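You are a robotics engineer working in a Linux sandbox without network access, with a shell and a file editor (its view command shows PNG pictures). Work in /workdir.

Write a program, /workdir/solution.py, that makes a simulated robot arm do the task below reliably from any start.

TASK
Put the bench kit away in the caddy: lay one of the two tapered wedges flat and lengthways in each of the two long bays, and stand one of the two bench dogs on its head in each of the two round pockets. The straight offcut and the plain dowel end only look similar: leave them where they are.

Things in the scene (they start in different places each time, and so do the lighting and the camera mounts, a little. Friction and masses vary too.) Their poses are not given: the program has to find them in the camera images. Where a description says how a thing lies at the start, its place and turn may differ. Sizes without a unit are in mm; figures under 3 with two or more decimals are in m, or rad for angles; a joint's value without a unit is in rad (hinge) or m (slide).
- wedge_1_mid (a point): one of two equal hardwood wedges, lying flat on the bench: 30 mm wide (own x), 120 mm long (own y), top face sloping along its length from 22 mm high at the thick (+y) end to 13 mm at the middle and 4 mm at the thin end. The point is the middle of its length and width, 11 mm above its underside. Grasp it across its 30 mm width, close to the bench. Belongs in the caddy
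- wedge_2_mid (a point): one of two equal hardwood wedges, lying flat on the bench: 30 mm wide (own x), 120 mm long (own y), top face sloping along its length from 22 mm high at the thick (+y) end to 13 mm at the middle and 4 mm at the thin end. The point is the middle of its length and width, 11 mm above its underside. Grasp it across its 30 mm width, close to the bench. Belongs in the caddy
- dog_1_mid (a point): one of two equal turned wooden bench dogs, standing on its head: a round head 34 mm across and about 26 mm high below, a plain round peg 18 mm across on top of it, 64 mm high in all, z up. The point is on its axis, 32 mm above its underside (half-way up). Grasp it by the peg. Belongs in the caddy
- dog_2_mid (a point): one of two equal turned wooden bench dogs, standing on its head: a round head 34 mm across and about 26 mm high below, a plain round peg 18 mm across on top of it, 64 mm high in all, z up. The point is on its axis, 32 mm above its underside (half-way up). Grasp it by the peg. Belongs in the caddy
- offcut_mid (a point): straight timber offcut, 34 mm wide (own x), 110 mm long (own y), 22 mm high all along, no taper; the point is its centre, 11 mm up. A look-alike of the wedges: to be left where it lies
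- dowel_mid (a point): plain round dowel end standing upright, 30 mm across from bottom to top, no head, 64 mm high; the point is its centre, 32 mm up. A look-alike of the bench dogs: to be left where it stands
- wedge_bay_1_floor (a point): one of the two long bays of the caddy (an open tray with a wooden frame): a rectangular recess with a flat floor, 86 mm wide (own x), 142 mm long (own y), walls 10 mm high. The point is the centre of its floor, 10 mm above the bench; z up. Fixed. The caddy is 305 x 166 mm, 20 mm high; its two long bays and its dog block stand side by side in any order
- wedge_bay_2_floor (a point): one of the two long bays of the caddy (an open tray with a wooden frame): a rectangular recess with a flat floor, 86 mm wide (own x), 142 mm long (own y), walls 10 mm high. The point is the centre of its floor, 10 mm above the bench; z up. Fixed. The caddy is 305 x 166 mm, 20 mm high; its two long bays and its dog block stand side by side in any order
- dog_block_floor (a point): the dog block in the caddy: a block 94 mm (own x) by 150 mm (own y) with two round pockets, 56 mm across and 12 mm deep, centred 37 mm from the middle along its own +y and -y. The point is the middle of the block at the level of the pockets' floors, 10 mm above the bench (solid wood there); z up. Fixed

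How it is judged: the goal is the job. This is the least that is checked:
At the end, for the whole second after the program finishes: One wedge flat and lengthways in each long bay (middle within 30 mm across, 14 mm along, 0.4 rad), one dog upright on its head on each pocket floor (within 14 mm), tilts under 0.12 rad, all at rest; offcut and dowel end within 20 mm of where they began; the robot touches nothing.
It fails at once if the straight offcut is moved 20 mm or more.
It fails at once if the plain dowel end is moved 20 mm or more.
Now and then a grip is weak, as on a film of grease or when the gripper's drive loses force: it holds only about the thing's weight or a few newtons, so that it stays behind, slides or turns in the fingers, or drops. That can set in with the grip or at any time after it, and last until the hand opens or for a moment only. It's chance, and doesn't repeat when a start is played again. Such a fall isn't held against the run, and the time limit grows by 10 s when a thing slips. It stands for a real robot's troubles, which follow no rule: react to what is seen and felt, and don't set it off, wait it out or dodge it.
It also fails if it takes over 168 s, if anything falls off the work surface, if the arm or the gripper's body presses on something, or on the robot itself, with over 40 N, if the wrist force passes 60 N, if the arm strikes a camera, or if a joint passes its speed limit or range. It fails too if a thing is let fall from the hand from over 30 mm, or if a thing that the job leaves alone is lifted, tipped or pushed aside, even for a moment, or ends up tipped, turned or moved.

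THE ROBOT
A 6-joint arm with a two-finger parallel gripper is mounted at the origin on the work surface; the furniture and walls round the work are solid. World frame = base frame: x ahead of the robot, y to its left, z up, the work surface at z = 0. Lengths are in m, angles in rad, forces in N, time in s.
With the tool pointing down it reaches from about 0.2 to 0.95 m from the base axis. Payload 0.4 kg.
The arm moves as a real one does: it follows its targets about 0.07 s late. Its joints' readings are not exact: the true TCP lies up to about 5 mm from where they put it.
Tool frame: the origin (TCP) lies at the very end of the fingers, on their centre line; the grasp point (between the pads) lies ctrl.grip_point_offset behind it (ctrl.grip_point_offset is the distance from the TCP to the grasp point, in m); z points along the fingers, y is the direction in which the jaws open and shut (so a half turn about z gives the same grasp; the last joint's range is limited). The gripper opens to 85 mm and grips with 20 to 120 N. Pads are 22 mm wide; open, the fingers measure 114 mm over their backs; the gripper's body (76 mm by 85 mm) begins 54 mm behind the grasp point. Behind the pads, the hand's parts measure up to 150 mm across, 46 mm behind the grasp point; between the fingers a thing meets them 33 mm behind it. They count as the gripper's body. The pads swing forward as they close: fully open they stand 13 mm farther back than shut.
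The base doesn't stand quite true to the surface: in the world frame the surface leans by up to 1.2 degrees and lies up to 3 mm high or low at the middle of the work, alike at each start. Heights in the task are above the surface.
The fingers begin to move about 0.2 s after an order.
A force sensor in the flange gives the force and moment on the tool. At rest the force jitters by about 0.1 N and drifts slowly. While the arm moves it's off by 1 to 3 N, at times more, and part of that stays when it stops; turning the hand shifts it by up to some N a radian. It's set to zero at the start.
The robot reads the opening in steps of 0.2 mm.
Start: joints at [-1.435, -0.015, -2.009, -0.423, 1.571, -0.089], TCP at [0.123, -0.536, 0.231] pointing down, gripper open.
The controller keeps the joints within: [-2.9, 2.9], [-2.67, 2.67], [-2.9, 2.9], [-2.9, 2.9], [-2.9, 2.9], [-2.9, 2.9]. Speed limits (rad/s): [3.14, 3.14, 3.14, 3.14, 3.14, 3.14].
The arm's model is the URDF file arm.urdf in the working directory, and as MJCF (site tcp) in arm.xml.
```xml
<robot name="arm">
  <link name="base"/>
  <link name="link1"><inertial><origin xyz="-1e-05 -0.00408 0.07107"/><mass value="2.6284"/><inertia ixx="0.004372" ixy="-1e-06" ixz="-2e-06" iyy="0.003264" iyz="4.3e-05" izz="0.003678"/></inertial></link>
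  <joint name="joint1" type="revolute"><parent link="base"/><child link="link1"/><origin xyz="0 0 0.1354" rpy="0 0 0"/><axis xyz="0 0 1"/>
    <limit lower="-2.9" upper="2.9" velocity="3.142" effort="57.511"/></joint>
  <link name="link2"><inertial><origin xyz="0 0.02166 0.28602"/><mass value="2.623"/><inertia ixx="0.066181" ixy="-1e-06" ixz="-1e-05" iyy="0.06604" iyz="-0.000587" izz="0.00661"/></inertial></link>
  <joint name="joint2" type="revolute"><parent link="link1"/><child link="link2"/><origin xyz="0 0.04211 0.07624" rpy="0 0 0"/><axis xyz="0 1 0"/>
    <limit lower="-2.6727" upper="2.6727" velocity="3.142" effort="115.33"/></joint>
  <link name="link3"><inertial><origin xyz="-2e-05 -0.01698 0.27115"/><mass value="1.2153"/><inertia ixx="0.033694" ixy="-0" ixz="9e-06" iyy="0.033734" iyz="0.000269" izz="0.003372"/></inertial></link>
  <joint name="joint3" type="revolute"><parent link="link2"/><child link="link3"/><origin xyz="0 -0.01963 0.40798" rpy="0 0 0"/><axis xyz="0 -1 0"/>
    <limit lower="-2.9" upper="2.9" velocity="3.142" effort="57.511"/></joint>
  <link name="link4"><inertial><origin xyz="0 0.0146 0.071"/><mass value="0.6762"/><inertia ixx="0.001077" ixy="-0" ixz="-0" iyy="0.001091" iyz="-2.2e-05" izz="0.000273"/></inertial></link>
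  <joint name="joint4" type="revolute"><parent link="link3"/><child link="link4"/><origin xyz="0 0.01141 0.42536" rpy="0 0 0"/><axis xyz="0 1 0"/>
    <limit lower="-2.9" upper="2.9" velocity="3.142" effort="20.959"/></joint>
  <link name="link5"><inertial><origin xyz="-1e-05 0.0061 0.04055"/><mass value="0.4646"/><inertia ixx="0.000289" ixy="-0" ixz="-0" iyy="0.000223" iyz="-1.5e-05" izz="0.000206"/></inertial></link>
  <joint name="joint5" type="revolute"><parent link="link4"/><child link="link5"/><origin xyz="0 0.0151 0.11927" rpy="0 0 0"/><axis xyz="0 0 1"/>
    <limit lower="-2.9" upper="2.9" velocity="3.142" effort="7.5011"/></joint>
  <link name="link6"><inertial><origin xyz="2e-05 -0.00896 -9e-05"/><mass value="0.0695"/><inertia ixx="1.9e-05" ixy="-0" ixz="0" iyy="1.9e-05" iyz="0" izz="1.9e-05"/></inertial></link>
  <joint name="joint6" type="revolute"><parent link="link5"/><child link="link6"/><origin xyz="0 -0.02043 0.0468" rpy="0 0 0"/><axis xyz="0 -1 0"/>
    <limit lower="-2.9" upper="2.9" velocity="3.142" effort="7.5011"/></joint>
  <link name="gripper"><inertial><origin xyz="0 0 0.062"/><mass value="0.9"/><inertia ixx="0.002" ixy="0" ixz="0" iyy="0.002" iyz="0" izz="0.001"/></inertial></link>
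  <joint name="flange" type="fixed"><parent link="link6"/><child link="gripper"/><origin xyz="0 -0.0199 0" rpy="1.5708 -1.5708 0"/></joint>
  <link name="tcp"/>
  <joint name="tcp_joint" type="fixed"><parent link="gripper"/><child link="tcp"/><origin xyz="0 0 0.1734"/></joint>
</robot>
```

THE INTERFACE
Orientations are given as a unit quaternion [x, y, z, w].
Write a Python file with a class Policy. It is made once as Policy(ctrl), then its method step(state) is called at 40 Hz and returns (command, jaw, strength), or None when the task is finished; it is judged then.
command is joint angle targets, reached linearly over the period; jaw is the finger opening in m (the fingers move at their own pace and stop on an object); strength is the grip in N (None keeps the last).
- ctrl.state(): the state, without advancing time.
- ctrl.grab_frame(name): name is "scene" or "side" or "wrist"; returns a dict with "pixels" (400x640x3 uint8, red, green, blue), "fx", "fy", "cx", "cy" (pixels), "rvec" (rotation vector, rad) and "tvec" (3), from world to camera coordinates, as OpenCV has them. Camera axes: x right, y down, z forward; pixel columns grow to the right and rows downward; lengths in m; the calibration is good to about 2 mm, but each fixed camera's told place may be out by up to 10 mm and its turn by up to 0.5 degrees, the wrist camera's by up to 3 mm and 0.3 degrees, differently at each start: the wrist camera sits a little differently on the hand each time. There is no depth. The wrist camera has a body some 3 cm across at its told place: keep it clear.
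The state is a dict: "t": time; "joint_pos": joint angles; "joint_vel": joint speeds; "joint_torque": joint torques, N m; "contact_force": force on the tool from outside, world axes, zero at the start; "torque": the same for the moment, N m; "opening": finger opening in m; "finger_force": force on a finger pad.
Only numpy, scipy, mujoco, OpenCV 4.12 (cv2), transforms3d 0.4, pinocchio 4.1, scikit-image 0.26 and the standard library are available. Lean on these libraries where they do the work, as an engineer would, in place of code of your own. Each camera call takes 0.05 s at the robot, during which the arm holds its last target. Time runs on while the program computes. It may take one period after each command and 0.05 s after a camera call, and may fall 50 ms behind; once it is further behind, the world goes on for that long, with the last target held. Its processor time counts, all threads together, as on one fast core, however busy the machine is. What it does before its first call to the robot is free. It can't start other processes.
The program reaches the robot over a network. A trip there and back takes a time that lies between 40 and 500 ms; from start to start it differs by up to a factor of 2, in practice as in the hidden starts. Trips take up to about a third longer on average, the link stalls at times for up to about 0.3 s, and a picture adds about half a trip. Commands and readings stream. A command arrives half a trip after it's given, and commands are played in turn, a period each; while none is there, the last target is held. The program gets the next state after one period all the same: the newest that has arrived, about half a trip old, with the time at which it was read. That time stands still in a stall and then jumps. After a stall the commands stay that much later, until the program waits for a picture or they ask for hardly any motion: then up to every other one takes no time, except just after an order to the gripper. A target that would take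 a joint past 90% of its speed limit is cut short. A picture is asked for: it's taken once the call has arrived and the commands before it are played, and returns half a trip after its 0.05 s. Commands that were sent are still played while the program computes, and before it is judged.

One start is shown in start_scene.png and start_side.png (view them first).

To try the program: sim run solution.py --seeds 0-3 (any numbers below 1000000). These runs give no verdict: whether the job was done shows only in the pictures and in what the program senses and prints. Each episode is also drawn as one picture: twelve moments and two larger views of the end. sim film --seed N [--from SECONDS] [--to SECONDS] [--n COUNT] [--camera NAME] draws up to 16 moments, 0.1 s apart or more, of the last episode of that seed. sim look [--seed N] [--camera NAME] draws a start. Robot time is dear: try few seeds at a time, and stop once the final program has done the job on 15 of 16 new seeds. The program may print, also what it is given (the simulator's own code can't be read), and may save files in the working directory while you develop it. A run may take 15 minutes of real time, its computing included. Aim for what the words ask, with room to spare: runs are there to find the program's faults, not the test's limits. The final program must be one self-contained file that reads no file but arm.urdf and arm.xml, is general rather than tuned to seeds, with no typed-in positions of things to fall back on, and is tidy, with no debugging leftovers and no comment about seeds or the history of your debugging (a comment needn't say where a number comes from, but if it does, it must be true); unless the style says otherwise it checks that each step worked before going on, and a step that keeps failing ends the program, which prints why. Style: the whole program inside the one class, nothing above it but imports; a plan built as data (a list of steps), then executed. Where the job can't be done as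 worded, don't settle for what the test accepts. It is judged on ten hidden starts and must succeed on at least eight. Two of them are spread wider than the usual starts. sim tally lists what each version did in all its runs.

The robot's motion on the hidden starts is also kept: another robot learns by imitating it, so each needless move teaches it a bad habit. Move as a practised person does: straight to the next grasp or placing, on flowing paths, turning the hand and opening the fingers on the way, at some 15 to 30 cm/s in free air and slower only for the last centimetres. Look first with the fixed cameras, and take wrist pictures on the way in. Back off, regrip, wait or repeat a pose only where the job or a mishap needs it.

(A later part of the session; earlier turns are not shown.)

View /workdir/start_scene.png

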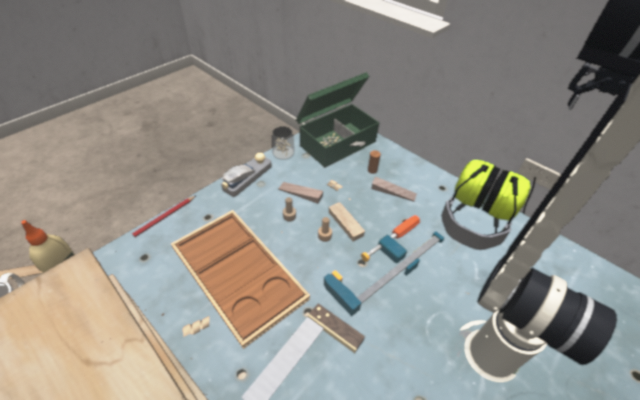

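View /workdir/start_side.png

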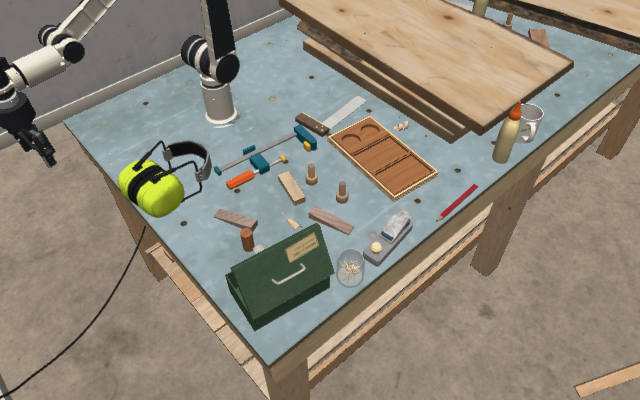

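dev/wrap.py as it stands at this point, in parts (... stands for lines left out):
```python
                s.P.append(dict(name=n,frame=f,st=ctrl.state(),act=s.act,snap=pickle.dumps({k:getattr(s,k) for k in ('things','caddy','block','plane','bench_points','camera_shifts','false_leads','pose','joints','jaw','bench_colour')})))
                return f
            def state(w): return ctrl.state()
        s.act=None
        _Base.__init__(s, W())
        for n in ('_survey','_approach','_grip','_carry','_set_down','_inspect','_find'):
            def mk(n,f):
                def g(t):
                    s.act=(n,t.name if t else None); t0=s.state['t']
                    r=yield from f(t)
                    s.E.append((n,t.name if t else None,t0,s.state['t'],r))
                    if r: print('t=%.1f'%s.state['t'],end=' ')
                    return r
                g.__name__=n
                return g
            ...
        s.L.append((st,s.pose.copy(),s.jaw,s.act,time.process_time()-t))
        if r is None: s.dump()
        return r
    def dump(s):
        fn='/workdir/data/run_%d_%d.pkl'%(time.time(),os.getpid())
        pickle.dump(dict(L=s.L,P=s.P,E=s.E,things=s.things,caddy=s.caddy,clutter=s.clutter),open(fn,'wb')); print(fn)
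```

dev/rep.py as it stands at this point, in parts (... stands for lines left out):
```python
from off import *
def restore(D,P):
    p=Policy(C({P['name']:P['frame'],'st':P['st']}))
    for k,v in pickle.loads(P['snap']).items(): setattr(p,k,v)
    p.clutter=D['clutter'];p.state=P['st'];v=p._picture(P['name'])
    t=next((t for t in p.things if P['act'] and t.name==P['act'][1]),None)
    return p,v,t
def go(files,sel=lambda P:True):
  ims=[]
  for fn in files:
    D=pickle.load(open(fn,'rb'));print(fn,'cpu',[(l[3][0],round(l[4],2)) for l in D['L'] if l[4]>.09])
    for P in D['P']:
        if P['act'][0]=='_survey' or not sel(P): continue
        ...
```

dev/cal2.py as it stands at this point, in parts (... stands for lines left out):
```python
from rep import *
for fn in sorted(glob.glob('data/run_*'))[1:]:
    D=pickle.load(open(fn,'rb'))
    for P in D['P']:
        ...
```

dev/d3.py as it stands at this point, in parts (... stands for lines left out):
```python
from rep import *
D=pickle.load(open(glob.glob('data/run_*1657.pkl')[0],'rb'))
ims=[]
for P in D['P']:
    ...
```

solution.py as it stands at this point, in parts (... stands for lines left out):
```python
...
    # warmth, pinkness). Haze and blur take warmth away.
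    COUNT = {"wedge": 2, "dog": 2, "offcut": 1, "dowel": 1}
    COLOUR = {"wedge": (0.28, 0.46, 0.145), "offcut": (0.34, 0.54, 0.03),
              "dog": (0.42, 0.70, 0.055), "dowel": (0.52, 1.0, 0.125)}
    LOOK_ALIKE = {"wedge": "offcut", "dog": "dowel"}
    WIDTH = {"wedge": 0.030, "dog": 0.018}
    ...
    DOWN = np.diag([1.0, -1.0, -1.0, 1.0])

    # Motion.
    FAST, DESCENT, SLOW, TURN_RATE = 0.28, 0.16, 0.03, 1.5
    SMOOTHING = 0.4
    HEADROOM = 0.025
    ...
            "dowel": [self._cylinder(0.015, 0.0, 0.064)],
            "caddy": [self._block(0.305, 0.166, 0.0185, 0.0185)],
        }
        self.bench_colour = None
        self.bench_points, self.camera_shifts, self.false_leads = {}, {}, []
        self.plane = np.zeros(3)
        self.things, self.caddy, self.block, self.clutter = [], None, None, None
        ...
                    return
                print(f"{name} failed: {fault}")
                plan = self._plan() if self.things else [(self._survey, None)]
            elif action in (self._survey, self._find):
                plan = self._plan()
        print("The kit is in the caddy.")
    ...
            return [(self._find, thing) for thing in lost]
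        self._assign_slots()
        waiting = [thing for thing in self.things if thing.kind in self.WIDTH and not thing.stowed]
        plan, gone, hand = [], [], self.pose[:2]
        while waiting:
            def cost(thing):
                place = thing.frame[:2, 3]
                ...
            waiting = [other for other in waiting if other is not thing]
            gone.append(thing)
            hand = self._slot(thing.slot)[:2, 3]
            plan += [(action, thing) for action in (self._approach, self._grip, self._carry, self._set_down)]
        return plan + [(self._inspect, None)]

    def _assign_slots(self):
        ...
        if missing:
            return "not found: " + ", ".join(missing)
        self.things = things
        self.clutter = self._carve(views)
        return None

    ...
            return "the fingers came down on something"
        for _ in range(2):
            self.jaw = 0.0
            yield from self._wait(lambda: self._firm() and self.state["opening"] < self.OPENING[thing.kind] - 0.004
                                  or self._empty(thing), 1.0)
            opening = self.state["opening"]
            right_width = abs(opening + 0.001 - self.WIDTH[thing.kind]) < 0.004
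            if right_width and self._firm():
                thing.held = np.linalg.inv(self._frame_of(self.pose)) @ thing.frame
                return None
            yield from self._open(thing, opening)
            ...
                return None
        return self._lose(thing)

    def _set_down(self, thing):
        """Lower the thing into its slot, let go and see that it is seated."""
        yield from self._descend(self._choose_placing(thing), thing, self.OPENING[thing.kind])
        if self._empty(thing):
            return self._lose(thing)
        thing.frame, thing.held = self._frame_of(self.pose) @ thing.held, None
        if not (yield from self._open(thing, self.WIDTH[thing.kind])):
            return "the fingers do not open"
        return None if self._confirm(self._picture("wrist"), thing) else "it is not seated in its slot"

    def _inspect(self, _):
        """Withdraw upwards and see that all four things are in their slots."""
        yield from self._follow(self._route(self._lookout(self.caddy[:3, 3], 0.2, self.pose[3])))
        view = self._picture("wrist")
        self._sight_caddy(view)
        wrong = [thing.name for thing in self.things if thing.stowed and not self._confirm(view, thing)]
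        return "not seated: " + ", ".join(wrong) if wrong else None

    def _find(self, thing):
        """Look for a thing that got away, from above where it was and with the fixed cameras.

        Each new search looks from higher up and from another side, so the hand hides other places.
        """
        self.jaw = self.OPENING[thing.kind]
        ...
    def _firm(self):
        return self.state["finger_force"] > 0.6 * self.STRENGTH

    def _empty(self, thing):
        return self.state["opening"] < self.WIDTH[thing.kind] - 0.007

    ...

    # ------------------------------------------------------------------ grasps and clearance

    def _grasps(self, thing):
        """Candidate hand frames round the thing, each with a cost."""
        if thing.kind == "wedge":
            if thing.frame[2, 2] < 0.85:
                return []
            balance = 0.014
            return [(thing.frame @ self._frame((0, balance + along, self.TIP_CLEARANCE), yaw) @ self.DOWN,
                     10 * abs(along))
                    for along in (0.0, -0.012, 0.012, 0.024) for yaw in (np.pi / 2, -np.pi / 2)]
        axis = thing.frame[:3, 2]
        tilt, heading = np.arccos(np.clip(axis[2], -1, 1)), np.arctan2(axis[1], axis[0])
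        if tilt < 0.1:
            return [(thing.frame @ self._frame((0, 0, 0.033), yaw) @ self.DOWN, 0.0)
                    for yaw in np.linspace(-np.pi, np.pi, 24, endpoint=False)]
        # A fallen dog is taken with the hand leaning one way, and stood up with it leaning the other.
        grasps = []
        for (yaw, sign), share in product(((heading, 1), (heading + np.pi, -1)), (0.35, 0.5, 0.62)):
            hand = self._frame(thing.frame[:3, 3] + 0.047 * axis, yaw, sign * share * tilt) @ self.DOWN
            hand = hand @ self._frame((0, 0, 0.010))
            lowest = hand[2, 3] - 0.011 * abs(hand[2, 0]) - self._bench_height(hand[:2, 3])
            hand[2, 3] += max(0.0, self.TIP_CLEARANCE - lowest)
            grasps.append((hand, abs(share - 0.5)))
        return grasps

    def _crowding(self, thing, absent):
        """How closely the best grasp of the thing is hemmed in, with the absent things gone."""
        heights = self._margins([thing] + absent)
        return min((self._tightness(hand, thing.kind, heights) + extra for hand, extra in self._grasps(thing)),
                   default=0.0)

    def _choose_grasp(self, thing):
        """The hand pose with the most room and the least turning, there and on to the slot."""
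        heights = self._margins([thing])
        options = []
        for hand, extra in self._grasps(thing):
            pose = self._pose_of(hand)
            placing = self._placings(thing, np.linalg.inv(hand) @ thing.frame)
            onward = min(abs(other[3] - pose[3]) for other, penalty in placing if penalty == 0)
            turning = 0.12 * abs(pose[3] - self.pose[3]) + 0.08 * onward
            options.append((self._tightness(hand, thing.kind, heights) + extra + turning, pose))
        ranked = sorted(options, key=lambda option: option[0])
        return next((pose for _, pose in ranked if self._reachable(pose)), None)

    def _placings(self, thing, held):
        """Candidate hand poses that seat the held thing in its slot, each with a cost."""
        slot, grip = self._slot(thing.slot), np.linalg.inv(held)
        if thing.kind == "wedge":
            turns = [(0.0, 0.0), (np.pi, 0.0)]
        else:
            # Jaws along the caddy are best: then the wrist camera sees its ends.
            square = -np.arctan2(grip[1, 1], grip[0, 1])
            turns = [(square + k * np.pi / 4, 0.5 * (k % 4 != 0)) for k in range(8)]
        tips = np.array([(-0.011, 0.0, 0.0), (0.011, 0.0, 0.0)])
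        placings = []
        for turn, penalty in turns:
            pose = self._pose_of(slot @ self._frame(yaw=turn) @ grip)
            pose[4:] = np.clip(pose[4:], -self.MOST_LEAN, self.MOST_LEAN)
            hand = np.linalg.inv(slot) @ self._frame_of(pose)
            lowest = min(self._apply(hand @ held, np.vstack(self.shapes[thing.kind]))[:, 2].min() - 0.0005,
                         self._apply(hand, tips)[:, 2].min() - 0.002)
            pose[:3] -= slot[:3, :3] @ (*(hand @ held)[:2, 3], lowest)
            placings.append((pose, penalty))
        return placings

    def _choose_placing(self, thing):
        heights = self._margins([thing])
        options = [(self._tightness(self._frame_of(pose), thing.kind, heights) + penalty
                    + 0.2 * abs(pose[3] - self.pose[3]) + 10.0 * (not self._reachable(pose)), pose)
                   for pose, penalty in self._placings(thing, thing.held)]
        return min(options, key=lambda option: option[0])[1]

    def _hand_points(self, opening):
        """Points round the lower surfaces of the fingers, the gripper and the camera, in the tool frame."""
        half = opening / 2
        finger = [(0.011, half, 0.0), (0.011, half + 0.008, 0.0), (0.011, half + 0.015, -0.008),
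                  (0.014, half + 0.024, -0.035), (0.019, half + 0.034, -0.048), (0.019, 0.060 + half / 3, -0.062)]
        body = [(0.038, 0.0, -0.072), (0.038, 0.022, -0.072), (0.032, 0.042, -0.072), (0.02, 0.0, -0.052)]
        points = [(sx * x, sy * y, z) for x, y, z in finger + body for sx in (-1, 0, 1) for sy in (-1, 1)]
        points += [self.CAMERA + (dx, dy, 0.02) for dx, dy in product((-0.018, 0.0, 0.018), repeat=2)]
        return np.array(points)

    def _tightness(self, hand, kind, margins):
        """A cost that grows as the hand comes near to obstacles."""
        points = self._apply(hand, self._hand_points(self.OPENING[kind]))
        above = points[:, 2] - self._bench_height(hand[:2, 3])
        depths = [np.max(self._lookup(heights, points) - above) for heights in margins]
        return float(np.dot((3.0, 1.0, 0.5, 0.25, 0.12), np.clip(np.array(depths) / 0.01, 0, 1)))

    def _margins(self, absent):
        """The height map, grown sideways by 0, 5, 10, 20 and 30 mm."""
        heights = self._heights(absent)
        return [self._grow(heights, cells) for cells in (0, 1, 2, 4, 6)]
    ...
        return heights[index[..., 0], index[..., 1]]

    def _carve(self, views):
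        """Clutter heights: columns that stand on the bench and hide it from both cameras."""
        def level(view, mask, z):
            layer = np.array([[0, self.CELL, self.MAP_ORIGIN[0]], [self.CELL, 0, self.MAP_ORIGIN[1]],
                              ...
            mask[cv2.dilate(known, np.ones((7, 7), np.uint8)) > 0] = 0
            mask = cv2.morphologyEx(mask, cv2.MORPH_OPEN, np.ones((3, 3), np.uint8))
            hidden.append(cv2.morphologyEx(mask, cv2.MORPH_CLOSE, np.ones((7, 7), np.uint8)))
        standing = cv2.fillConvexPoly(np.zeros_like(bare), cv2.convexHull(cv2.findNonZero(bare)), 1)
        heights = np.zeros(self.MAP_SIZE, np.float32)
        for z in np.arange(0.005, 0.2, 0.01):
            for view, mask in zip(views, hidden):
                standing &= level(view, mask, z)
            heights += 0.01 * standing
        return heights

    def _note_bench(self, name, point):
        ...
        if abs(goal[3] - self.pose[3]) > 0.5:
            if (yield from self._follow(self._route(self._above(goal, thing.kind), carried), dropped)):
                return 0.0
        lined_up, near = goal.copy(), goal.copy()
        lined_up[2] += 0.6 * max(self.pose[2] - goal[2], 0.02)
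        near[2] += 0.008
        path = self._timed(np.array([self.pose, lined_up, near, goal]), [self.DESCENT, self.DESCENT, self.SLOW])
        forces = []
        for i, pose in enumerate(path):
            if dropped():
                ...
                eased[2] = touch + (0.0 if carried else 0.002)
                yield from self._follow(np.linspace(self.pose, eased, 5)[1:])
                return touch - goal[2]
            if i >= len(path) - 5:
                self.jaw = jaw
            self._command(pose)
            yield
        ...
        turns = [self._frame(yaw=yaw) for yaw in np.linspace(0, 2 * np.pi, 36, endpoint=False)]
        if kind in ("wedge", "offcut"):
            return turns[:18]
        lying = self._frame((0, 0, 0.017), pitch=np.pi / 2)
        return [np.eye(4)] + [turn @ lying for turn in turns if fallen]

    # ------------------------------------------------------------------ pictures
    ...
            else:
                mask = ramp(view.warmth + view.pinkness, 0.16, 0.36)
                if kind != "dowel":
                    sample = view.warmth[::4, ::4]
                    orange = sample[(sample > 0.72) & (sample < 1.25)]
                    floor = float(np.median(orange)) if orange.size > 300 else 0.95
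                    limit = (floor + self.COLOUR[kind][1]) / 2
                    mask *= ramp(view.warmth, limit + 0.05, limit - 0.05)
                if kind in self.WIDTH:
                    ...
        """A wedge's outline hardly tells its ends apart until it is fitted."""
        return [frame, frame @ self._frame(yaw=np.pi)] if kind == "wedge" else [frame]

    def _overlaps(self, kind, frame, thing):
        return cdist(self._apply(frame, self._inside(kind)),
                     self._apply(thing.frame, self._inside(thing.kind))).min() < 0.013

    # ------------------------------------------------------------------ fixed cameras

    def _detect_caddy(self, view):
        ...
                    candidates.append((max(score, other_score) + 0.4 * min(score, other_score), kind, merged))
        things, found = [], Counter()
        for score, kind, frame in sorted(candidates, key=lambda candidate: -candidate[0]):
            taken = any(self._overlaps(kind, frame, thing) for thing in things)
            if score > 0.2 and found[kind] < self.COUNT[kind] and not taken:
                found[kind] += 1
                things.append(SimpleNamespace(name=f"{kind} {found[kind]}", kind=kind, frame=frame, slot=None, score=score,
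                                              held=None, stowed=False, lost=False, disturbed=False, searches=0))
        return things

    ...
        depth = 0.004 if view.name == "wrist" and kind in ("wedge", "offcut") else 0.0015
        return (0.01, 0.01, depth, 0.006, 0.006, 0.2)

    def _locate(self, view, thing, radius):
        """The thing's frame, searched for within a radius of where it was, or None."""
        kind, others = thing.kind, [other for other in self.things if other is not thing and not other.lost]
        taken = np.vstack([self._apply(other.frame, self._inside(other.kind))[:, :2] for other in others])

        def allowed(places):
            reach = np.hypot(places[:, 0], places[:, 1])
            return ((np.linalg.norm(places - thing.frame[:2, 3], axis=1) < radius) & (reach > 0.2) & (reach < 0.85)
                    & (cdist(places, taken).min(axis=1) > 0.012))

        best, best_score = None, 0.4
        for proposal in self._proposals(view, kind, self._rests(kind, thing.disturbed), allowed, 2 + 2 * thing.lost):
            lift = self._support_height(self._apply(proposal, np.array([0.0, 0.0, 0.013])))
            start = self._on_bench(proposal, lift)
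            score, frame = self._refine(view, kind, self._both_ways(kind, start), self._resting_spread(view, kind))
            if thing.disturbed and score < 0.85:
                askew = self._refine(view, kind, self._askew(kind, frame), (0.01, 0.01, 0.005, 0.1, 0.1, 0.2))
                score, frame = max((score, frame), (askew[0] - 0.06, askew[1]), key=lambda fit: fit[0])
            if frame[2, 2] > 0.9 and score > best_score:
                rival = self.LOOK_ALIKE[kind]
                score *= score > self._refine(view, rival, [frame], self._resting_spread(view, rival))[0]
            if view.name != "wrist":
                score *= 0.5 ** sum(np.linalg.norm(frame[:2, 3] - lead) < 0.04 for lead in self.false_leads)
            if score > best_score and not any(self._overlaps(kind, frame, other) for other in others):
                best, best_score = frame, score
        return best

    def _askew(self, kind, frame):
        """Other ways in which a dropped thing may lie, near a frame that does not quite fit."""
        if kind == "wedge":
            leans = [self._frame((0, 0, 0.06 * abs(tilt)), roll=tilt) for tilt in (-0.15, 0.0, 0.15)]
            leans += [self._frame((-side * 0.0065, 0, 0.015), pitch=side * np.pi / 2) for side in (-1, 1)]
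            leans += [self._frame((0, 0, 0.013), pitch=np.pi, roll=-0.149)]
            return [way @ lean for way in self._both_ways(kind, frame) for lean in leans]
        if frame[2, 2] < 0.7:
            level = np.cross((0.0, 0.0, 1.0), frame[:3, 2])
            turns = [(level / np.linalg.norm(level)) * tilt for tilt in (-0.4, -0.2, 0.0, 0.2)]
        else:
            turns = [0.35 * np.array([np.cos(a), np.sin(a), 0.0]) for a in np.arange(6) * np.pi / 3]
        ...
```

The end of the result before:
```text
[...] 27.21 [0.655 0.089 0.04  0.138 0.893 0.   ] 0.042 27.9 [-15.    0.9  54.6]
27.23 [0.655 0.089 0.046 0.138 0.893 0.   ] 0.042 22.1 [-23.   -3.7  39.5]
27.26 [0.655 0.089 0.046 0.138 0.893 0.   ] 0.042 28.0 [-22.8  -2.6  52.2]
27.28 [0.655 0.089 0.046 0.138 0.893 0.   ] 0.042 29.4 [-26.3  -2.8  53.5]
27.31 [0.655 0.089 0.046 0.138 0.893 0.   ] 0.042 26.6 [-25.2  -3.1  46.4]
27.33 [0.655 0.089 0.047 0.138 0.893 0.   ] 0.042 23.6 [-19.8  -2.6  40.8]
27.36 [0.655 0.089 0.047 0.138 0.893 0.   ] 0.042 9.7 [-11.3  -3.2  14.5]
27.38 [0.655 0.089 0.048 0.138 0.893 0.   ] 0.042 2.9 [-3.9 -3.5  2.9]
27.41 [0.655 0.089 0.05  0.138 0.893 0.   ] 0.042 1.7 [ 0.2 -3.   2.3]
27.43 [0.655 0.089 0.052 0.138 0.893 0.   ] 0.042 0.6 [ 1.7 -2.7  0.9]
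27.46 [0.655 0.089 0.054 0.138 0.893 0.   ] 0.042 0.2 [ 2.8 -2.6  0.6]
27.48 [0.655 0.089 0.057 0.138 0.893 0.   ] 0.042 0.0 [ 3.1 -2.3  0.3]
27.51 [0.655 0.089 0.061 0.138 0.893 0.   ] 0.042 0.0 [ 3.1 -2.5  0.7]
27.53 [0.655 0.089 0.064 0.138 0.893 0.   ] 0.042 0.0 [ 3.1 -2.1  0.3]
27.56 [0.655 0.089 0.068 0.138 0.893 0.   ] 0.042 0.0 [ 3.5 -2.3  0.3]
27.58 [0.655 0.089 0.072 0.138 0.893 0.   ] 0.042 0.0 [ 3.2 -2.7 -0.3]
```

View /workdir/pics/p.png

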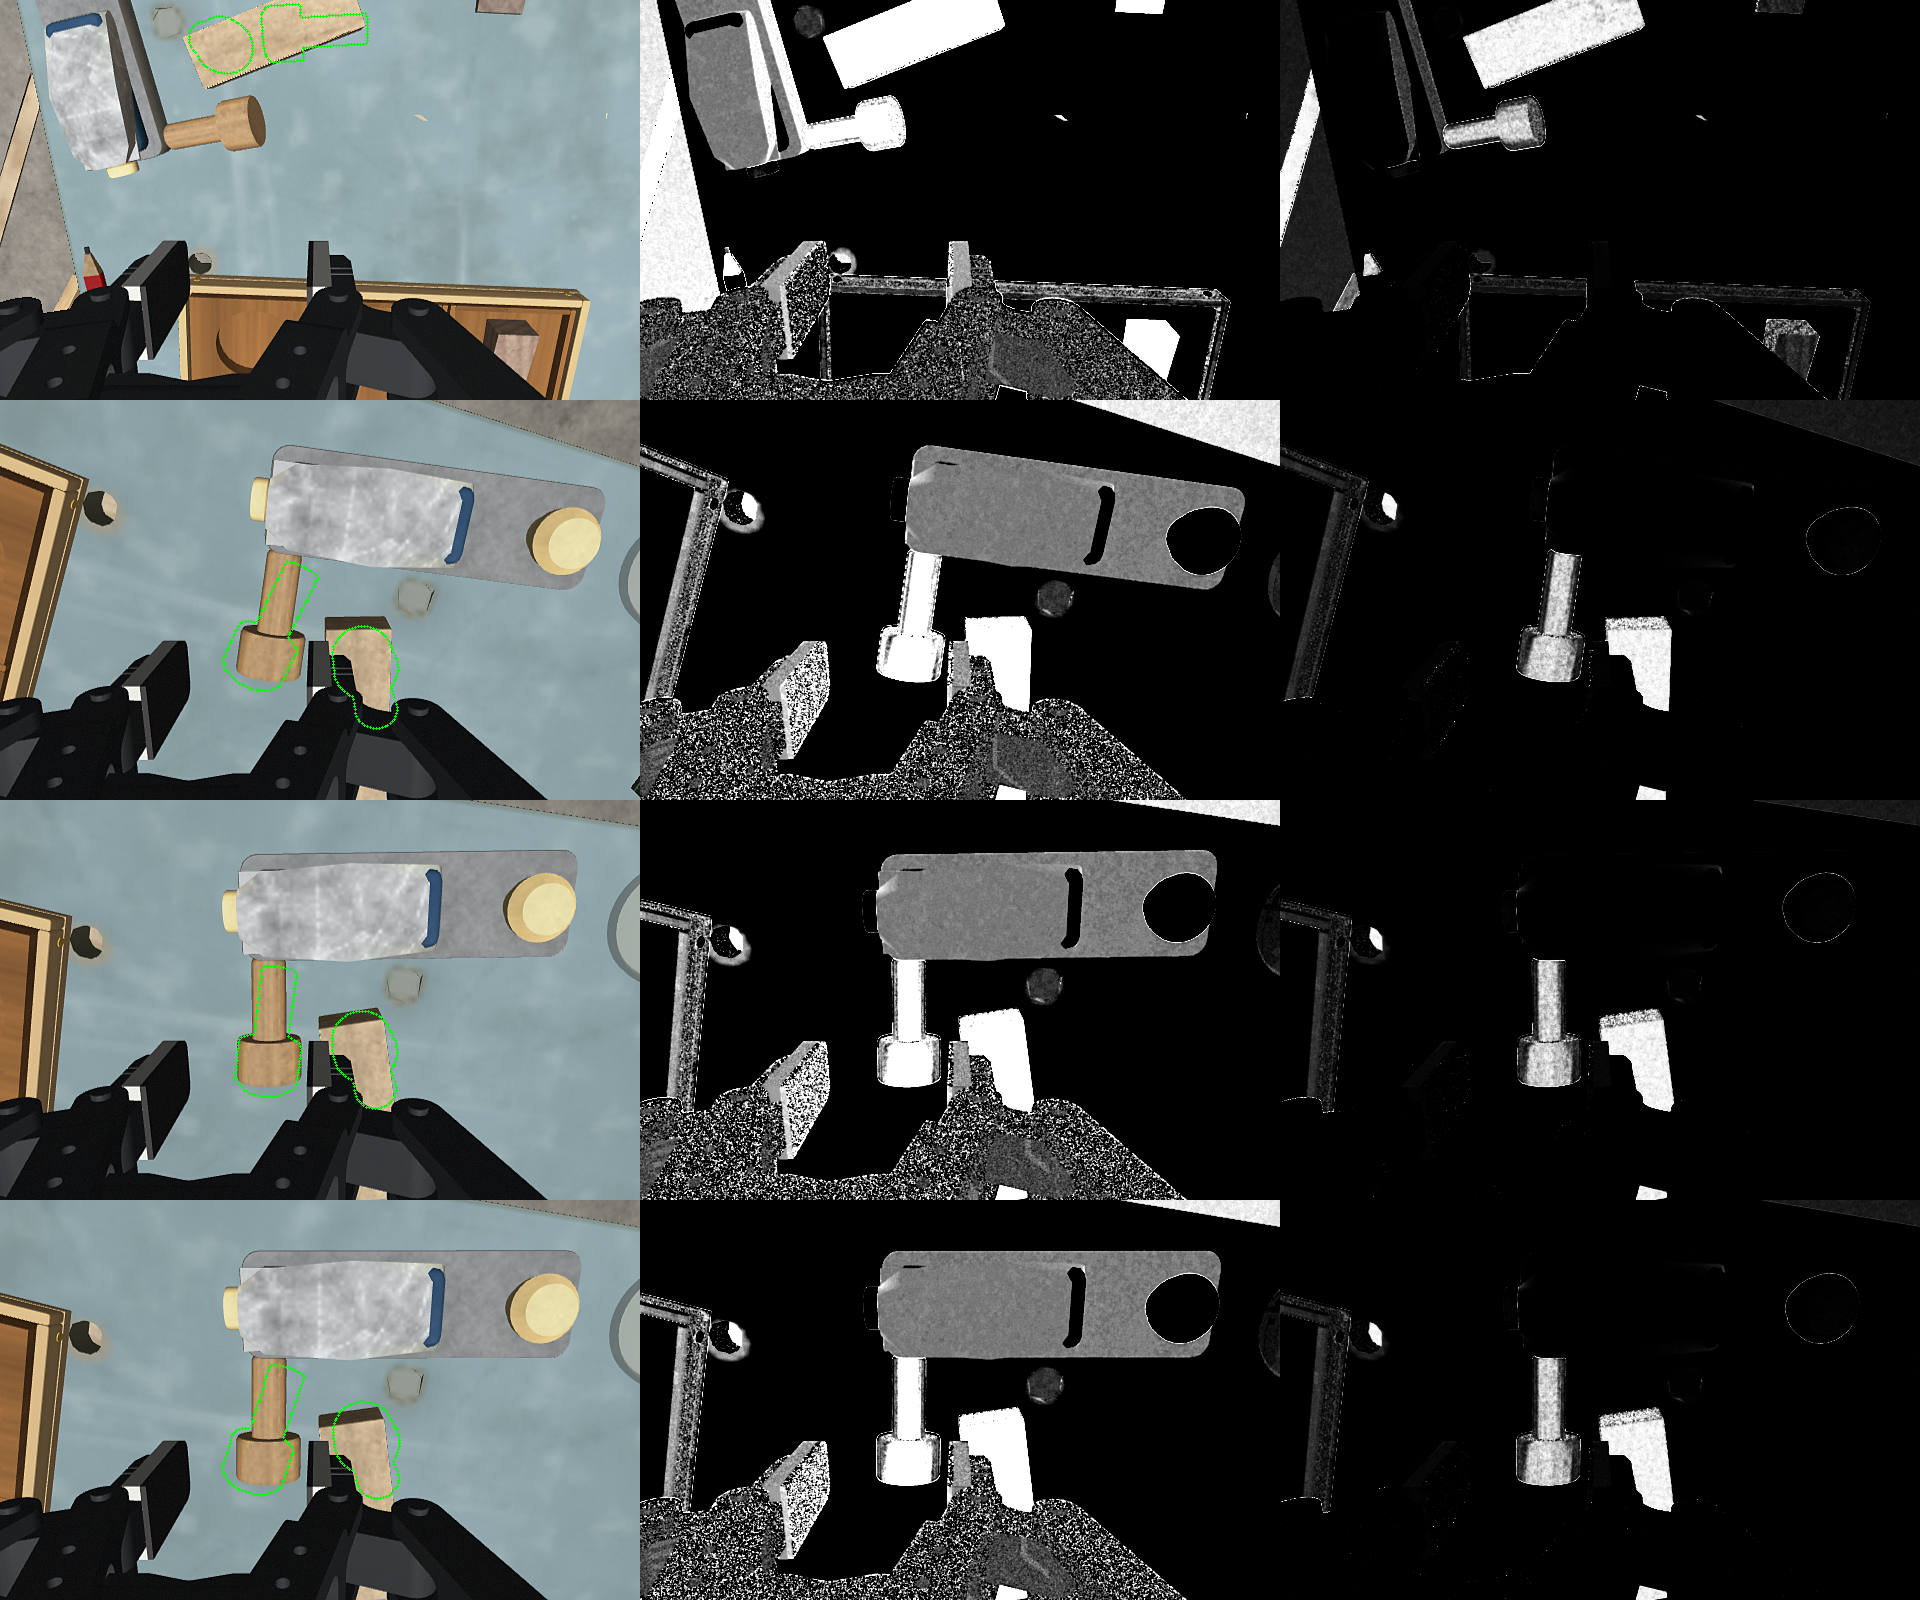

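```bash
cd /workdir; cat > dev/ed.py <<'E'
s=open('/workdir/solution.py').read()
def R(a,b):
    global s
    assert s.count(a)==1,(s.count(a),a)
    s=s.replace(a,b)
def between(a,b,new):
    global s
    i=s.index(a); j=s.index(b,i) if b else len(s)
    s=s[:i]+new+s[j:]
def save(): open('/workdir/solution.py','w').write(s)
E
python3 - <<'E'
import sys; sys.path.insert(0,'dev')
from ed import *
R('"dog": (0.42, 0.70, 0.055)','"dog": (0.42, 0.72, 0.045)')
R('''                    sample = view.warmth[::4, ::4]
                    orange = sample[(sample > 0.72) & (sample < 1.25)]
                    floor = float(np.median(orange)) if orange.size > 300 else 0.95
''','''                    inside = view.warmth[(self._silhouette(view, "caddy", self.caddy) > 0) & (view.warmth > 0.6)]
                    floor = float(np.percentile(inside, 60)) if inside.size > 4000 else 1.05
''')
R('''        lying = self._frame((0, 0, 0.017), pitch=np.pi / 2)
        return [np.eye(4)] + [turn @ lying for turn in turns if fallen]''','''        return [np.eye(4)] + [turn @ self.lying for turn in turns if fallen]''')
R('''        self.bench_colour = None
''','''        self.lying = self._frame((0, 0, 0.021), pitch=np.pi / 2 + 0.19)  # a dog on its head's rim and peg's end
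        self.bench_colour = self.bench = None
''')
R("for tilt in (-0.4, -0.2, 0.0, 0.2)]","for tilt in (-0.6, -0.4, -0.2, 0.0, 0.2)]")
R('''        standing = cv2.fillConvexPoly(np.zeros_like(bare), cv2.convexHull(cv2.findNonZero(bare)), 1)
        heights = np.zeros(self.MAP_SIZE, np.float32)
''','''        bench = cv2.fillConvexPoly(np.zeros_like(bare), cv2.convexHull(cv2.findNonZero(bare)), 1)
        standing, heights = bench.copy(), np.zeros(self.MAP_SIZE, np.float32)
''')
R('''            heights += 0.01 * standing
        return heights''','''            heights += 0.01 * standing
        return bench, heights''')
R('"""Clutter heights: columns that stand on the bench and hide it from both cameras."""','"""Maps of the bench\'s extent and of the clutter: columns that hide the bench from both cameras."""')
R("self.clutter = self._carve(views)","self.bench, self.clutter = self._carve(views)")
between("    def _overlaps(","    # ------------------------------------------------------------------ fixed",'''    def _overlap(self, kind, frame, thing):
        """The share of a candidate's body that lies within a known thing."""
        gaps = cdist(self._apply(frame, self._inside(kind)), self._apply(thing.frame, self._inside(thing.kind)))
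        return np.mean(gaps.min(axis=1) < 0.013)

''')
R("any(self._overlaps(kind, frame, thing) for thing in things)","any(self._overlap(kind, frame, thing) > 0 for thing in things)")
between("    def _locate(","    def _askew(",'''    def _locate(self, view, thing, radius):
        """The thing's frame, searched for within a radius of where it was, or None."""
        kind, others = thing.kind, [other for other in self.things if other is not thing and not other.lost]
        taken = np.vstack([self._apply(other.frame, self._inside(other.kind))[:, :2] for other in others])

        def allowed(places):
            return ((np.linalg.norm(places - thing.frame[:2, 3], axis=1) < radius)
                    & (np.abs(np.linalg.norm(places, axis=1) - 0.53) < 0.33) & (cdist(places, taken).min(axis=1) > 0.012)
                    & (self._lookup(self.bench, places) > 0) & (self._lookup(self.clutter, places) < 0.1))

        starts = [self._on_bench(frame, self._support_height(self._apply(frame, np.array([0.0, 0.0, 0.013]))))
                  for frame in self._proposals(view, kind, self._rests(kind, thing.disturbed), allowed, 2 + 2 * thing.lost)]
        if thing.disturbed and not thing.lost:
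            starts.append(thing.frame)
        best, best_score = None, 0.45
        for start in starts:
            score, frame = self._refine(view, kind, self._both_ways(kind, start), self._resting_spread(view, kind))
            if thing.disturbed and 0.08 < score < 0.78:
                askew = self._refine(view, kind, self._askew(kind, frame), (0.01, 0.01, 0.005, 0.1, 0.1, 0.2))
                score, frame = max((score, frame), (askew[0] - 0.08, askew[1]), key=lambda fit: fit[0])
            if view.name != "wrist":
                score *= 0.7 ** sum(np.linalg.norm(frame[:2, 3] - lead) < 0.04 for lead in self.false_leads)
            if score <= best_score or any(self._overlap(kind, frame, other) > 0.3 for other in others):
                continue
            rival = self.LOOK_ALIKE[kind]
            if score > self._refine(view, rival, [frame], self._resting_spread(view, rival))[0]:
                best, best_score = frame, score
            if best_score > 0.78:
                break
        return best

''')
R('''            yield from self._wait(lambda: self._firm() and self.state["opening"] < self.OPENING[thing.kind] - 0.004
                                  or self._empty(thing), 1.0)
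            opening = self.state["opening"]
            right_width = abs(opening + 0.001 - self.WIDTH[thing.kind]) < 0.004
            if right_width and self._firm():
''','''            yield from self._wait(lambda: self._spans(thing) and self._firm() or self._empty(thing), 1.2)
            opening, right_width = self.state["opening"], self._spans(thing)
            if right_width and self._firm():
''')
R('''    def _empty(self, thing):''','''    def _spans(self, thing):
        return abs(self.state["opening"] - self.WIDTH[thing.kind]) < 0.0025

    def _empty(self, thing):''')
R('''            elif action in (self._survey, self._find):''','''            elif action in (self._survey, self._find, self._move_aside):''')
R('''            plan += [(action, thing) for action in (self._approach, self._grip, self._carry, self._set_down)]
''','''            plan += [(self._approach, thing), (self._grip, thing)]
            if thing.hemmed_in:
                return plan + [(self._move_aside, thing)]
            plan += [(self._carry, thing), (self._set_down, thing)]
''')
R('''        plan, gone, hand = [], [], self.pose[:2]
''','''        for thing in waiting:
            thing.hemmed_in = False
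            if thing.kind == "dog" and thing.frame[2, 2] < 0.5:
                thing.hemmed_in = self._crowding(thing, []) > 0.9 or self._choose_grasp(thing) is None
        plan, gone, hand = [], [], self.pose[:2]
''')
R("disturbed=False, searches=0))","disturbed=False, hemmed_in=False, searches=0))")
between("    def _set_down(","    def _inspect(",'''    def _set_down(self, thing):
        """Lower the thing into its slot, let go and see that it is seated."""
        fault = yield from self._release(self._choose_placing(thing), thing)
        if fault is None and not self._confirm(self._picture("wrist"), thing):
            return "it is not seated in its slot"
        return fault

    def _move_aside(self, thing):
        """Lay a fallen dog down where there is room to lean the hand and stand it up."""
        goal = self._choose_parking(thing)
        if (yield from self._follow(self._route(self._above(goal, thing.kind), thing), lambda: self._dropped(thing))):
            return self._lose(thing)
        return (yield from self._release(goal, thing))

    def _release(self, goal, thing):
        yield from self._descend(goal, thing, self.OPENING[thing.kind])
        if self._empty(thing):
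            return self._lose(thing)
        thing.frame, thing.held = self._frame_of(self.pose) @ thing.held, None
        return None if (yield from self._open(thing, self.WIDTH[thing.kind])) else "the fingers do not open"

''')
between("    def _grasps(","    def _hand_points(",'''    def _grasps(self, thing):
        """Candidate hand frames round the thing, each with a cost."""
        if thing.kind == "wedge":
            if thing.frame[2, 2] < 0.85:
                return []
            balance = 0.014
            return [(thing.frame @ self._frame((0, balance + along, self.TIP_CLEARANCE), yaw) @ self.DOWN,
                     15 * abs(along))
                    for along in (0.0, -0.012, 0.012, -0.024, 0.024, 0.036) for yaw in (np.pi / 2, -np.pi / 2)]
        axis = thing.frame[:3, 2]
        tilt, heading = np.arccos(np.clip(axis[2], -1, 1)), np.arctan2(axis[1], axis[0])
        if tilt < 0.1:
            return [(thing.frame @ self._frame((0, 0, 0.032), yaw) @ self.DOWN, 0.0)
                    for yaw in np.linspace(-np.pi, np.pi, 24, endpoint=False)]
        # A fallen dog is taken with the hand leaning one way, and stood up with it leaning the other.
        shares, along = ((0.0,), 0.038) if thing.hemmed_in else ((0.43, 0.5, 0.57), 0.046)
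        peg, grasps = thing.frame[:3, 3] + along * axis, []
        floor = self._apply(thing.frame, np.vstack(self.shapes["dog"]))[:, 2].min()
        for (yaw, sign), share in product(((heading, 1), (heading + np.pi, -1)), shares):
            hand = self._frame(peg, yaw, sign * share * tilt) @ self.DOWN @ self._frame((0, 0, 0.010))
            hand[2, 3] = max(hand[2, 3], floor + self.TIP_CLEARANCE + 0.011 * abs(hand[2, 0]))
            grasps.append((hand, abs(share - np.mean(shares))))
        return grasps

    def _crowding(self, thing, absent, margins=None):
        """How closely the best grasp of the thing is hemmed in, with the absent things gone."""
        margins = margins or self._margins([thing] + absent)
        return min((self._tightness(hand, thing.kind, margins) + extra for hand, extra in self._grasps(thing)),
                   default=0.0)

    def _choose_grasp(self, thing):
        """The hand pose with the most room and the least turning, there and on to the slot, or None."""
        margins = self._margins([thing])
        options = []
        for hand, extra in self._grasps(thing):
            if thing.disturbed and self._depths(hand, thing.kind, margins)[0] > 0.012:
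                continue
            pose = self._pose_of(hand)
            placings = self._placings(thing, np.linalg.inv(hand) @ thing.frame, square_only=True)
            turning = 0.12 * abs(pose[3] - self.pose[3]) + 0.08 * min(abs(other[3] - pose[3]) for other, _ in placings)
            options.append((self._tightness(hand, thing.kind, margins) + extra + turning, pose))
        ranked = sorted(options, key=lambda option: option[0])
        return next((pose for _, pose in ranked if self._reachable(pose)), None)

    def _seating(self, surface, attitude, kind, held):
        """The hand pose that rests the held thing at the origin of a surface, in the given attitude."""
        pose = self._pose_of(surface @ attitude @ np.linalg.inv(held))
        pose[4:] = np.clip(pose[4:], -self.MOST_LEAN, self.MOST_LEAN)
        hand = np.linalg.inv(surface) @ self._frame_of(pose)
        lowest = min(self._apply(hand @ held, np.vstack(self.shapes[kind]))[:, 2].min() - 0.0005,
                     hand[2, 3] - 0.011 * abs(hand[2, 0]) - 0.002)
        pose[:3] -= surface[:3, :3] @ (*(hand @ held)[:2, 3], lowest)
        return pose

    def _placings(self, thing, held, square_only=False):
        """Candidate hand poses that seat the held thing in its slot, each with a cost.

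        Jaws along the caddy are best for a dog too: then the wrist camera sees the caddy's ends.
        """
        square = -np.arctan2(held[1, 1], held[1, 0]) if thing.kind == "dog" else 0.0
        eighths = range(0, 8, 4 if thing.kind == "wedge" or square_only else 1)
        return [(self._seating(self._slot(thing.slot), self._frame(yaw=square + k * np.pi / 4), thing.kind, held),
                 0.5 * (k % 4 != 0)) for k in eighths]

    def _choose_placing(self, thing):
        margins = self._margins([thing])
        options = [(self._tightness(self._frame_of(pose), thing.kind, margins) + penalty
                    + 0.2 * abs(pose[3] - self.pose[3]), pose) for pose, penalty in self._placings(thing, thing.held)]
        ranked = [pose for _, pose in sorted(options, key=lambda option: option[0])]
        return next((pose for pose in ranked if self._reachable(pose)), ranked[0])

    def _choose_parking(self, thing):
        """The hand pose that lays the held dog down in open bench nearby, facing a good way."""
        margins = self._margins([thing])
        room = cv2.distanceTransform(self.bench * (margins[0] < 0.005), cv2.DIST_L2, 5) * self.CELL
        cells = np.argwhere(room[::6, ::6] > min(0.05, 0.8 * room.max())) * 6
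        places = cells * self.CELL + self.MAP_ORIGIN
        costs = (np.linalg.norm(places - thing.frame[:2, 3], axis=1) - 2 * np.minimum(room[tuple(cells.T)], 0.08)
                 + 5 * np.maximum(np.abs(np.linalg.norm(places, axis=1) - 0.52) - 0.12, 0))
        options = []
        for i, yaw in product(np.argsort(costs)[:6], np.arange(8) * np.pi / 4):
            surface, attitude = self._on_bench(self._frame((*places[i], 0.0))), self._frame(yaw=yaw) @ self.lying
            parked = SimpleNamespace(kind="dog", frame=surface @ attitude, hemmed_in=False)
            pose = self._seating(surface, attitude, "dog", thing.held)
            options.append((costs[i] + self._crowding(parked, [], margins) + 0.05 * abs(pose[3] - self.pose[3])
                            + self._tightness(self._frame_of(pose), "dog", margins), pose))
        ranked = [pose for _, pose in sorted(options, key=lambda option: option[0])]
        return next((pose for pose in ranked if self._reachable(pose)), self.pose)

''')
R('''        points += [self.CAMERA + (dx, dy, 0.02) for dx, dy in product((-0.018, 0.0, 0.018), repeat=2)]
''','''        points += [self.CAMERA + corner for corner in product((-0.018, 0.0, 0.018), (-0.018, 0.018), (-0.018, 0.018))]
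        points += [(x, y, z) for x, y, z in product((-0.04, 0.04), (-0.025, 0.025), (-0.1, -0.13, -0.17, -0.21, -0.25))]
''')
R("Points round the lower surfaces of the fingers, the gripper and the camera, in the tool frame.","Points round the fingers, the gripper, the camera and the wrist, in the tool frame.")
between("    def _tightness(","    def _margins(",'''    def _depths(self, hand, kind, margins):
        """How deep the open hand dips into each of the height maps."""
        points = self._apply(hand, self._hand_points(self.OPENING[kind]))
        above = points[:, 2] - self._bench_height(hand[:2, 3])
        return np.array([np.max(self._lookup(heights, points) - above) for heights in margins])

    def _tightness(self, hand, kind, margins):
        """A cost that grows as the hand comes near to obstacles."""
        return float(np.dot((3.0, 1.0, 0.5, 0.25, 0.12), np.clip(self._depths(hand, kind, margins) / 0.01, 0, 1)))

''')
R('''        lined_up, near = goal.copy(), goal.copy()
        lined_up[2] += 0.6 * max(self.pose[2] - goal[2], 0.02)
        near[2] += 0.008
        path = self._timed(np.array([self.pose, lined_up, near, goal]), [self.DESCENT, self.DESCENT, self.SLOW])
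''','''        # Where the hand may touch something beside the goal, it creeps from that height on.
        doubt = self._depths(self._frame_of(goal), thing.kind, self._margins([thing]))[1]
        lined_up, near = goal.copy(), goal.copy()
        near[2] += 0.008 + np.clip(doubt, 0.0, 0.025)
        lined_up[2] = max(goal[2] + 0.6 * (self.pose[2] - goal[2]), near[2])
        path = self._timed(np.array([self.pose, lined_up, near, goal]),
                           [self.DESCENT, self.DESCENT, self.CREEP if doubt > 0.002 else self.SLOW])
''')
R("FAST, DESCENT, SLOW, TURN_RATE = 0.28, 0.16, 0.03, 1.5","FAST, DESCENT, SLOW, CREEP, TURN_RATE = 0.28, 0.16, 0.03, 0.015, 1.5")
R("            if i >= len(path) - 5:\n","            if i >= len(path) - 4:\n")
save()
E
python3 - <<'E'
s=open('/workdir/dev/wrap.py').read()
s=s.replace("'_inspect','_find')","'_inspect','_find','_move_aside')")
s=s.replace("        s.act=None\n","        s.act=None; s.fn='/workdir/data/run_%d_%d.pkl'%(time.time(),os.getpid()); s.nl=s.np=0; print(s.fn)\n")
s=s.replace("                    if r: print","                    s.dump()\n                    if r: print")
s=s[:s.index("    def dump")]+'''    def dump(s):
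        with open(s.fn,'ab') as f: pickle.dump(dict(L=s.L[s.nl:],P=s.P[s.np:],E=s.E,clutter=s.clutter if s.np<3 else None,bench=s.bench if s.np<3 else None),f)
        s.nl=len(s.L); s.np=len(s.P)
'''
open('/workdir/dev/wrap.py','w').write(s)
s=open('/workdir/dev/rep.py').read()
s=s.replace("D=pickle.load(open(fn,'rb'));print","D=load(fn);print").replace("p.clutter=D['clutter'];","p.clutter=D['clutter'];p.bench=D.get('bench',np.ones(p.MAP_SIZE,np.uint8));[setattr(x,'hemmed_in',False) for x in p.things if not hasattr(x,'hemmed_in')];")
s=s.replace("def restore",'''def load(fn):
    f=open(fn,'rb');D=pickle.load(f)
    while True:
        try: d=pickle.load(f)
        except EOFError: return D
        D['L']+=d['L'];D['P']+=d['P'];D['E']=d['E']
def restore''')
open('/workdir/dev/rep.py','w').write(s)
E
python3 - <<'E'
import sys,glob; sys.path.insert(0,'dev')
from rep import *
go(sorted(glob.glob('data/run_*')),lambda P:(P['name']=='wrist' and (P['act'][1]=='wedge 1' and P['st']['t']<13 or P['act'][1]=='dog 2' and P['st']['t']>17)) or 17<P['st']['t']<18)
D=load(glob.glob('data/run_*1657.pkl')[0]);P=[P for P in D['P'] if round(P['st']['t'])==29][0]
p,v,t=restore(D,P);print([(a.__name__,x and x.name) for a,x in p._plan()],p._crowding(t,[]));g=p._choose_grasp(t);print(g)
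t.held=np.linalg.inv(p._frame_of(g))@t.frame;t0=time.time();print(p._choose_parking(t),time.time()-t0)
E
python3 dev/off.py | cut -c1-22,50-
```

```text
data/run_1799220293_1656.pkl cpu [('_approach', 0.52), ('_approach', 0.34), ('_approach', 0.22), ('_approach', 0.27), ('_approach', 0.23), ('_find', 0.53), ('_find', 0.42), ('_find', 0.48), ('_find', 0.48), ('_find', 0.47)]
  3.0 _approach wedge 1 wrist [0.97, 0.12] at [ 0.4038 -0.2529 -0.0053] d [0.0001 0.0067] n [0. 0. 1.]
  8.0 _find wedge 1 wrist [0.94, 0.06] at [ 0.4409 -0.0001 -0.0053] d [ 0.0225 -0.0666] n [-0.   -0.01  1.  ]
  9.6 _approach wedge 1 wrist [0.9, 0.14] at [ 0.4388 -0.0006 -0.0043] d [-0.0005  0.0064] n [-0.   -0.01  1.  ]
 10.7 _find wedge 1 wrist [0.94, 0.11] at [ 0.4397 -0.0001 -0.0024] d [0.0004 0.007 ] n [-0.   -0.01  1.  ]
 11.8 _approach wedge 1 wrist [0.9, 0.15] at [ 0.439  -0.0005 -0.005 ] d [0.0271 0.0402] n [-0.   -0.01  1.  ]
 12.9 _find wedge 1 wrist [0.85, 0.06] at [ 0.4387 -0.001  -0.0032] d [0.0268 0.0397] n [-0.   -0.01  1.  ]
 17.3 _find wedge 1 wrist [0.88, 0.07] at [ 0.4387 -0.001  -0.0026] d [0.0268 0.0398] n [-0.   -0.01  1.  ]
 17.6 _find wedge 1 scene [0.76, 0.77, 0.2, 0.26, 0.13, 0.15, 0.17, 0.27]
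 17.9 _find wedge 1 side [0.96, 0.15, 0.07, 0.23, 0.28, 0.41, 0.49] at [ 0.4378 -0.0053 -0.0032] d [0.0259 0.0356] n [-0.   -0.01  1.  ]
data/run_1799220336_1657.pkl cpu [('_approach', 0.54), ('_approach', 0.23), ('_approach', 0.15), ('_approach', 0.28), ('_find', 0.46), ('_approach', 0.13), ('_approach', 0.14), ('_approach', 0.13), ('_approach', 0.13)]
 19.1 _find dog 2 wrist [0.94, 0.19] at [ 0.5359 -0.0588 -0.0023] d [-0.0061 -0.0073] n [-0.   -0.01  1.  ]
 20.1 _approach dog 2 wrist [0.84, 0.09] at [ 0.5359 -0.059  -0.0021] d [-0.     -0.0003] n [-0.   -0.01  1.  ]
 23.8 _find dog 2 wrist [0.37, 0.48, 0.01, 0.13, 0.14, 0.28, 0.22]
 26.1 _approach dog 2 wrist [0.79, 0.1] at [0.6171 0.0834 0.0213] d [0.0018 0.002 ] n [ 0.97  0.13 -0.19]
 29.0 _approach dog 2 wrist [0.79, 0.11] at [0.6167 0.083  0.0211] d [-0.0006 -0.0004] n [ 0.97  0.13 -0.18]
 31.9 _approach dog 2 wrist [0.8, 0.09] at [0.6169 0.083  0.0214] d [ 0.0003 -0.    ] n [ 0.97  0.13 -0.18]
 34.9 _approach dog 2 wrist [0.81, 0.11] at [0.6167 0.083  0.021 ] d [-0.0003  0.    ] n [ 0.97  0.14 -0.18]
 38.1 _approach dog 2 wrist [0.79, 0.1] at [0.6167 0.0831 0.0211] d [ 0.0003 -0.    ] n [ 0.97  0.13 -0.19]
 39.1 _find dog 2 wrist [0.73, 0.82, 0.08, 0.25, 0.28, 0.03, 0.04] at [0.6171 0.0824 0.0208] d [ 0.0007 -0.0006] n [ 0.99  0.14 -0.1 ]
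 41.3 _find dog 2 wrist [0.27, 0.28, 0.76, 0.82, 0.11, 0.04, 0.2, 0.21] at [0.6134 0.082  0.0209] d [-0.0031 -0.0011] n [ 0.97  0.13 -0.19]
 42.9 _approach dog 2 wrist [0.8, 0.1] at [0.6169 0.083  0.0214] d [0.0042 0.0011] n [ 0.97  0.13 -0.19]
 43.9 _find dog 2 wrist [0.73, 0.81, 0.11, 0.27, 0.26, 0.07, 0.71, 0.81] at [0.6166 0.0824 0.0196] d [0.004  0.0006] n [ 0.98  0.13 -0.12]
 45.0 _approach dog 2 wrist [0.36, 0.38, 0.34, 0.39]
 46.0 _find dog 2 wrist [0.74, 0.81, 0.1, 0.25, 0.27, 0.01, 0.05] at [0.6179 0.0824 0.0214] d [ 0.0003 -0.0003] n [ 0.97  0.14 -0.18]
 47.0 _approach dog 2 wrist [0.29, 0.33, 0.31, 0.39]
 48.0 _find dog 2 wrist [0.75, 0.83, 0.1, 0.06, 0.25, 0.27, 0.73, 0.8] at [0.6171 0.0825 0.0212] d [0.0001 0.0002] n [ 0.99  0.13 -0.1 ]
 49.1 _approach dog 2 wrist [0.37, 0.38, 0.31, 0.39]
[('_approach', 'dog 2'), ('_grip', 'dog 2'), ('_move_aside', 'dog 2')] 4.87
None
data/cap0_987.pkl 0.71] [('dog 1', 1.27), ('wedge 1', 1.24), ('dog 2', 1.24), ('offcut 1', 1.21), ('dowel 1', 1.09), ('wedge 2', 0.78)]
data/cap1_988.pkl 0.621] [('dog 1', 1.34), ('wedge 1', 1.33), ('dog 2', 1.3), ('wedge 2', 1.3), ('dowel 1', 1.16), ('offcut 1', 1.14)]
data/cap2_1025.pkl 0.57] [('dog 1', 1.33), ('wedge 1', 1.31), ('wedge 2', 1.24), ('offcut 1', 1.21), ('dog 2', 1.18)]
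data/cap3_1026.pkl 0.564] [('dog 1', 1.34), ('wedge 1', 1.32), ('wedge 2', 1.26), ('offcut 1', 1.2), ('dog 2', 1.0), ('dowel 1', 0.48)]
data/cap4_1030.pkl 0.561] [('wedge 1', 1.35), ('dog 1', 1.32), ('offcut 1', 1.31), ('wedge 2', 1.24), ('dog 2', 1.1), ('dowel 1', 0.57)]
data/cap5_1028.pkl 0.57] [('dog 1', 1.35), ('dog 2', 1.35), ('wedge 1', 1.32), ('dowel 1', 1.27), ('offcut 1', 1.19), ('wedge 2', 1.18)]
data/cap6_1060.pkl 0.59] [('dog 1', 1.33), ('wedge 1', 1.31), ('offcut 1', 1.24), ('dog 2', 1.21), ('dowel 1', 1.16), ('wedge 2', 0.62)]
data/cap7_1057.pkl 0.68] [('wedge 1', 1.31), ('wedge 2', 1.3), ('dog 1', 1.21), ('offcut 1', 1.2), ('dog 2', 1.19), ('dowel 1', 0.7)]
data/cap8_1063.pkl 0.56 ] [('dog 1', 1.32), ('offcut 1', 1.29), ('wedge 1', 1.29), ('wedge 2', 1.13), ('dowel 1', 1.05), ('dog 2', 0.81)]
data/cap9_1065.pkl 0.53] [('wedge 1', 1.34), ('wedge 2', 1.33), ('dog 1', 1.33), ('offcut 1', 1.25), ('dog 2', 0.96), ('dowel 1', 0.75)]
data/cap10_1089.pkl 0.66] [('dog 1', 1.34), ('wedge 1', 1.23), ('offcut 1', 1.15), ('dog 2', 1.11), ('dowel 1', 0.84), ('wedge 2', 0.78)]
data/cap11_1092.pkl 0.28] [('wedge 1', 1.34), ('wedge 2', 1.34), ('dog 1', 1.3), ('offcut 1', 1.28), ('dowel 1', 1.04), ('dog 2', 1.03)]
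data/cap12_1098.pkl 0.84 ] [('wedge 1', 1.35), ('wedge 2', 1.34), ('dog 1', 1.33), ('dog 2', 1.31), ('offcut 1', 1.3), ('dowel 1', 0.61)]
data/cap13_1095.pkl 0.21] [('wedge 1', 1.31), ('offcut 1', 1.27), ('dog 1', 1.19), ('dog 2', 1.16), ('dowel 1', 0.95), ('wedge 2', 0.88)]
Traceback (most recent call last):
  File "<stdin>", line 6, in <module>
  File "/workdir/solution.py", line 653, in _frame_of
    return self._frame(pose[:3], *pose[3:]) @ self.DOWN
                       ~~~~^^^^
TypeError: 'NoneType' object is not subscriptable
```

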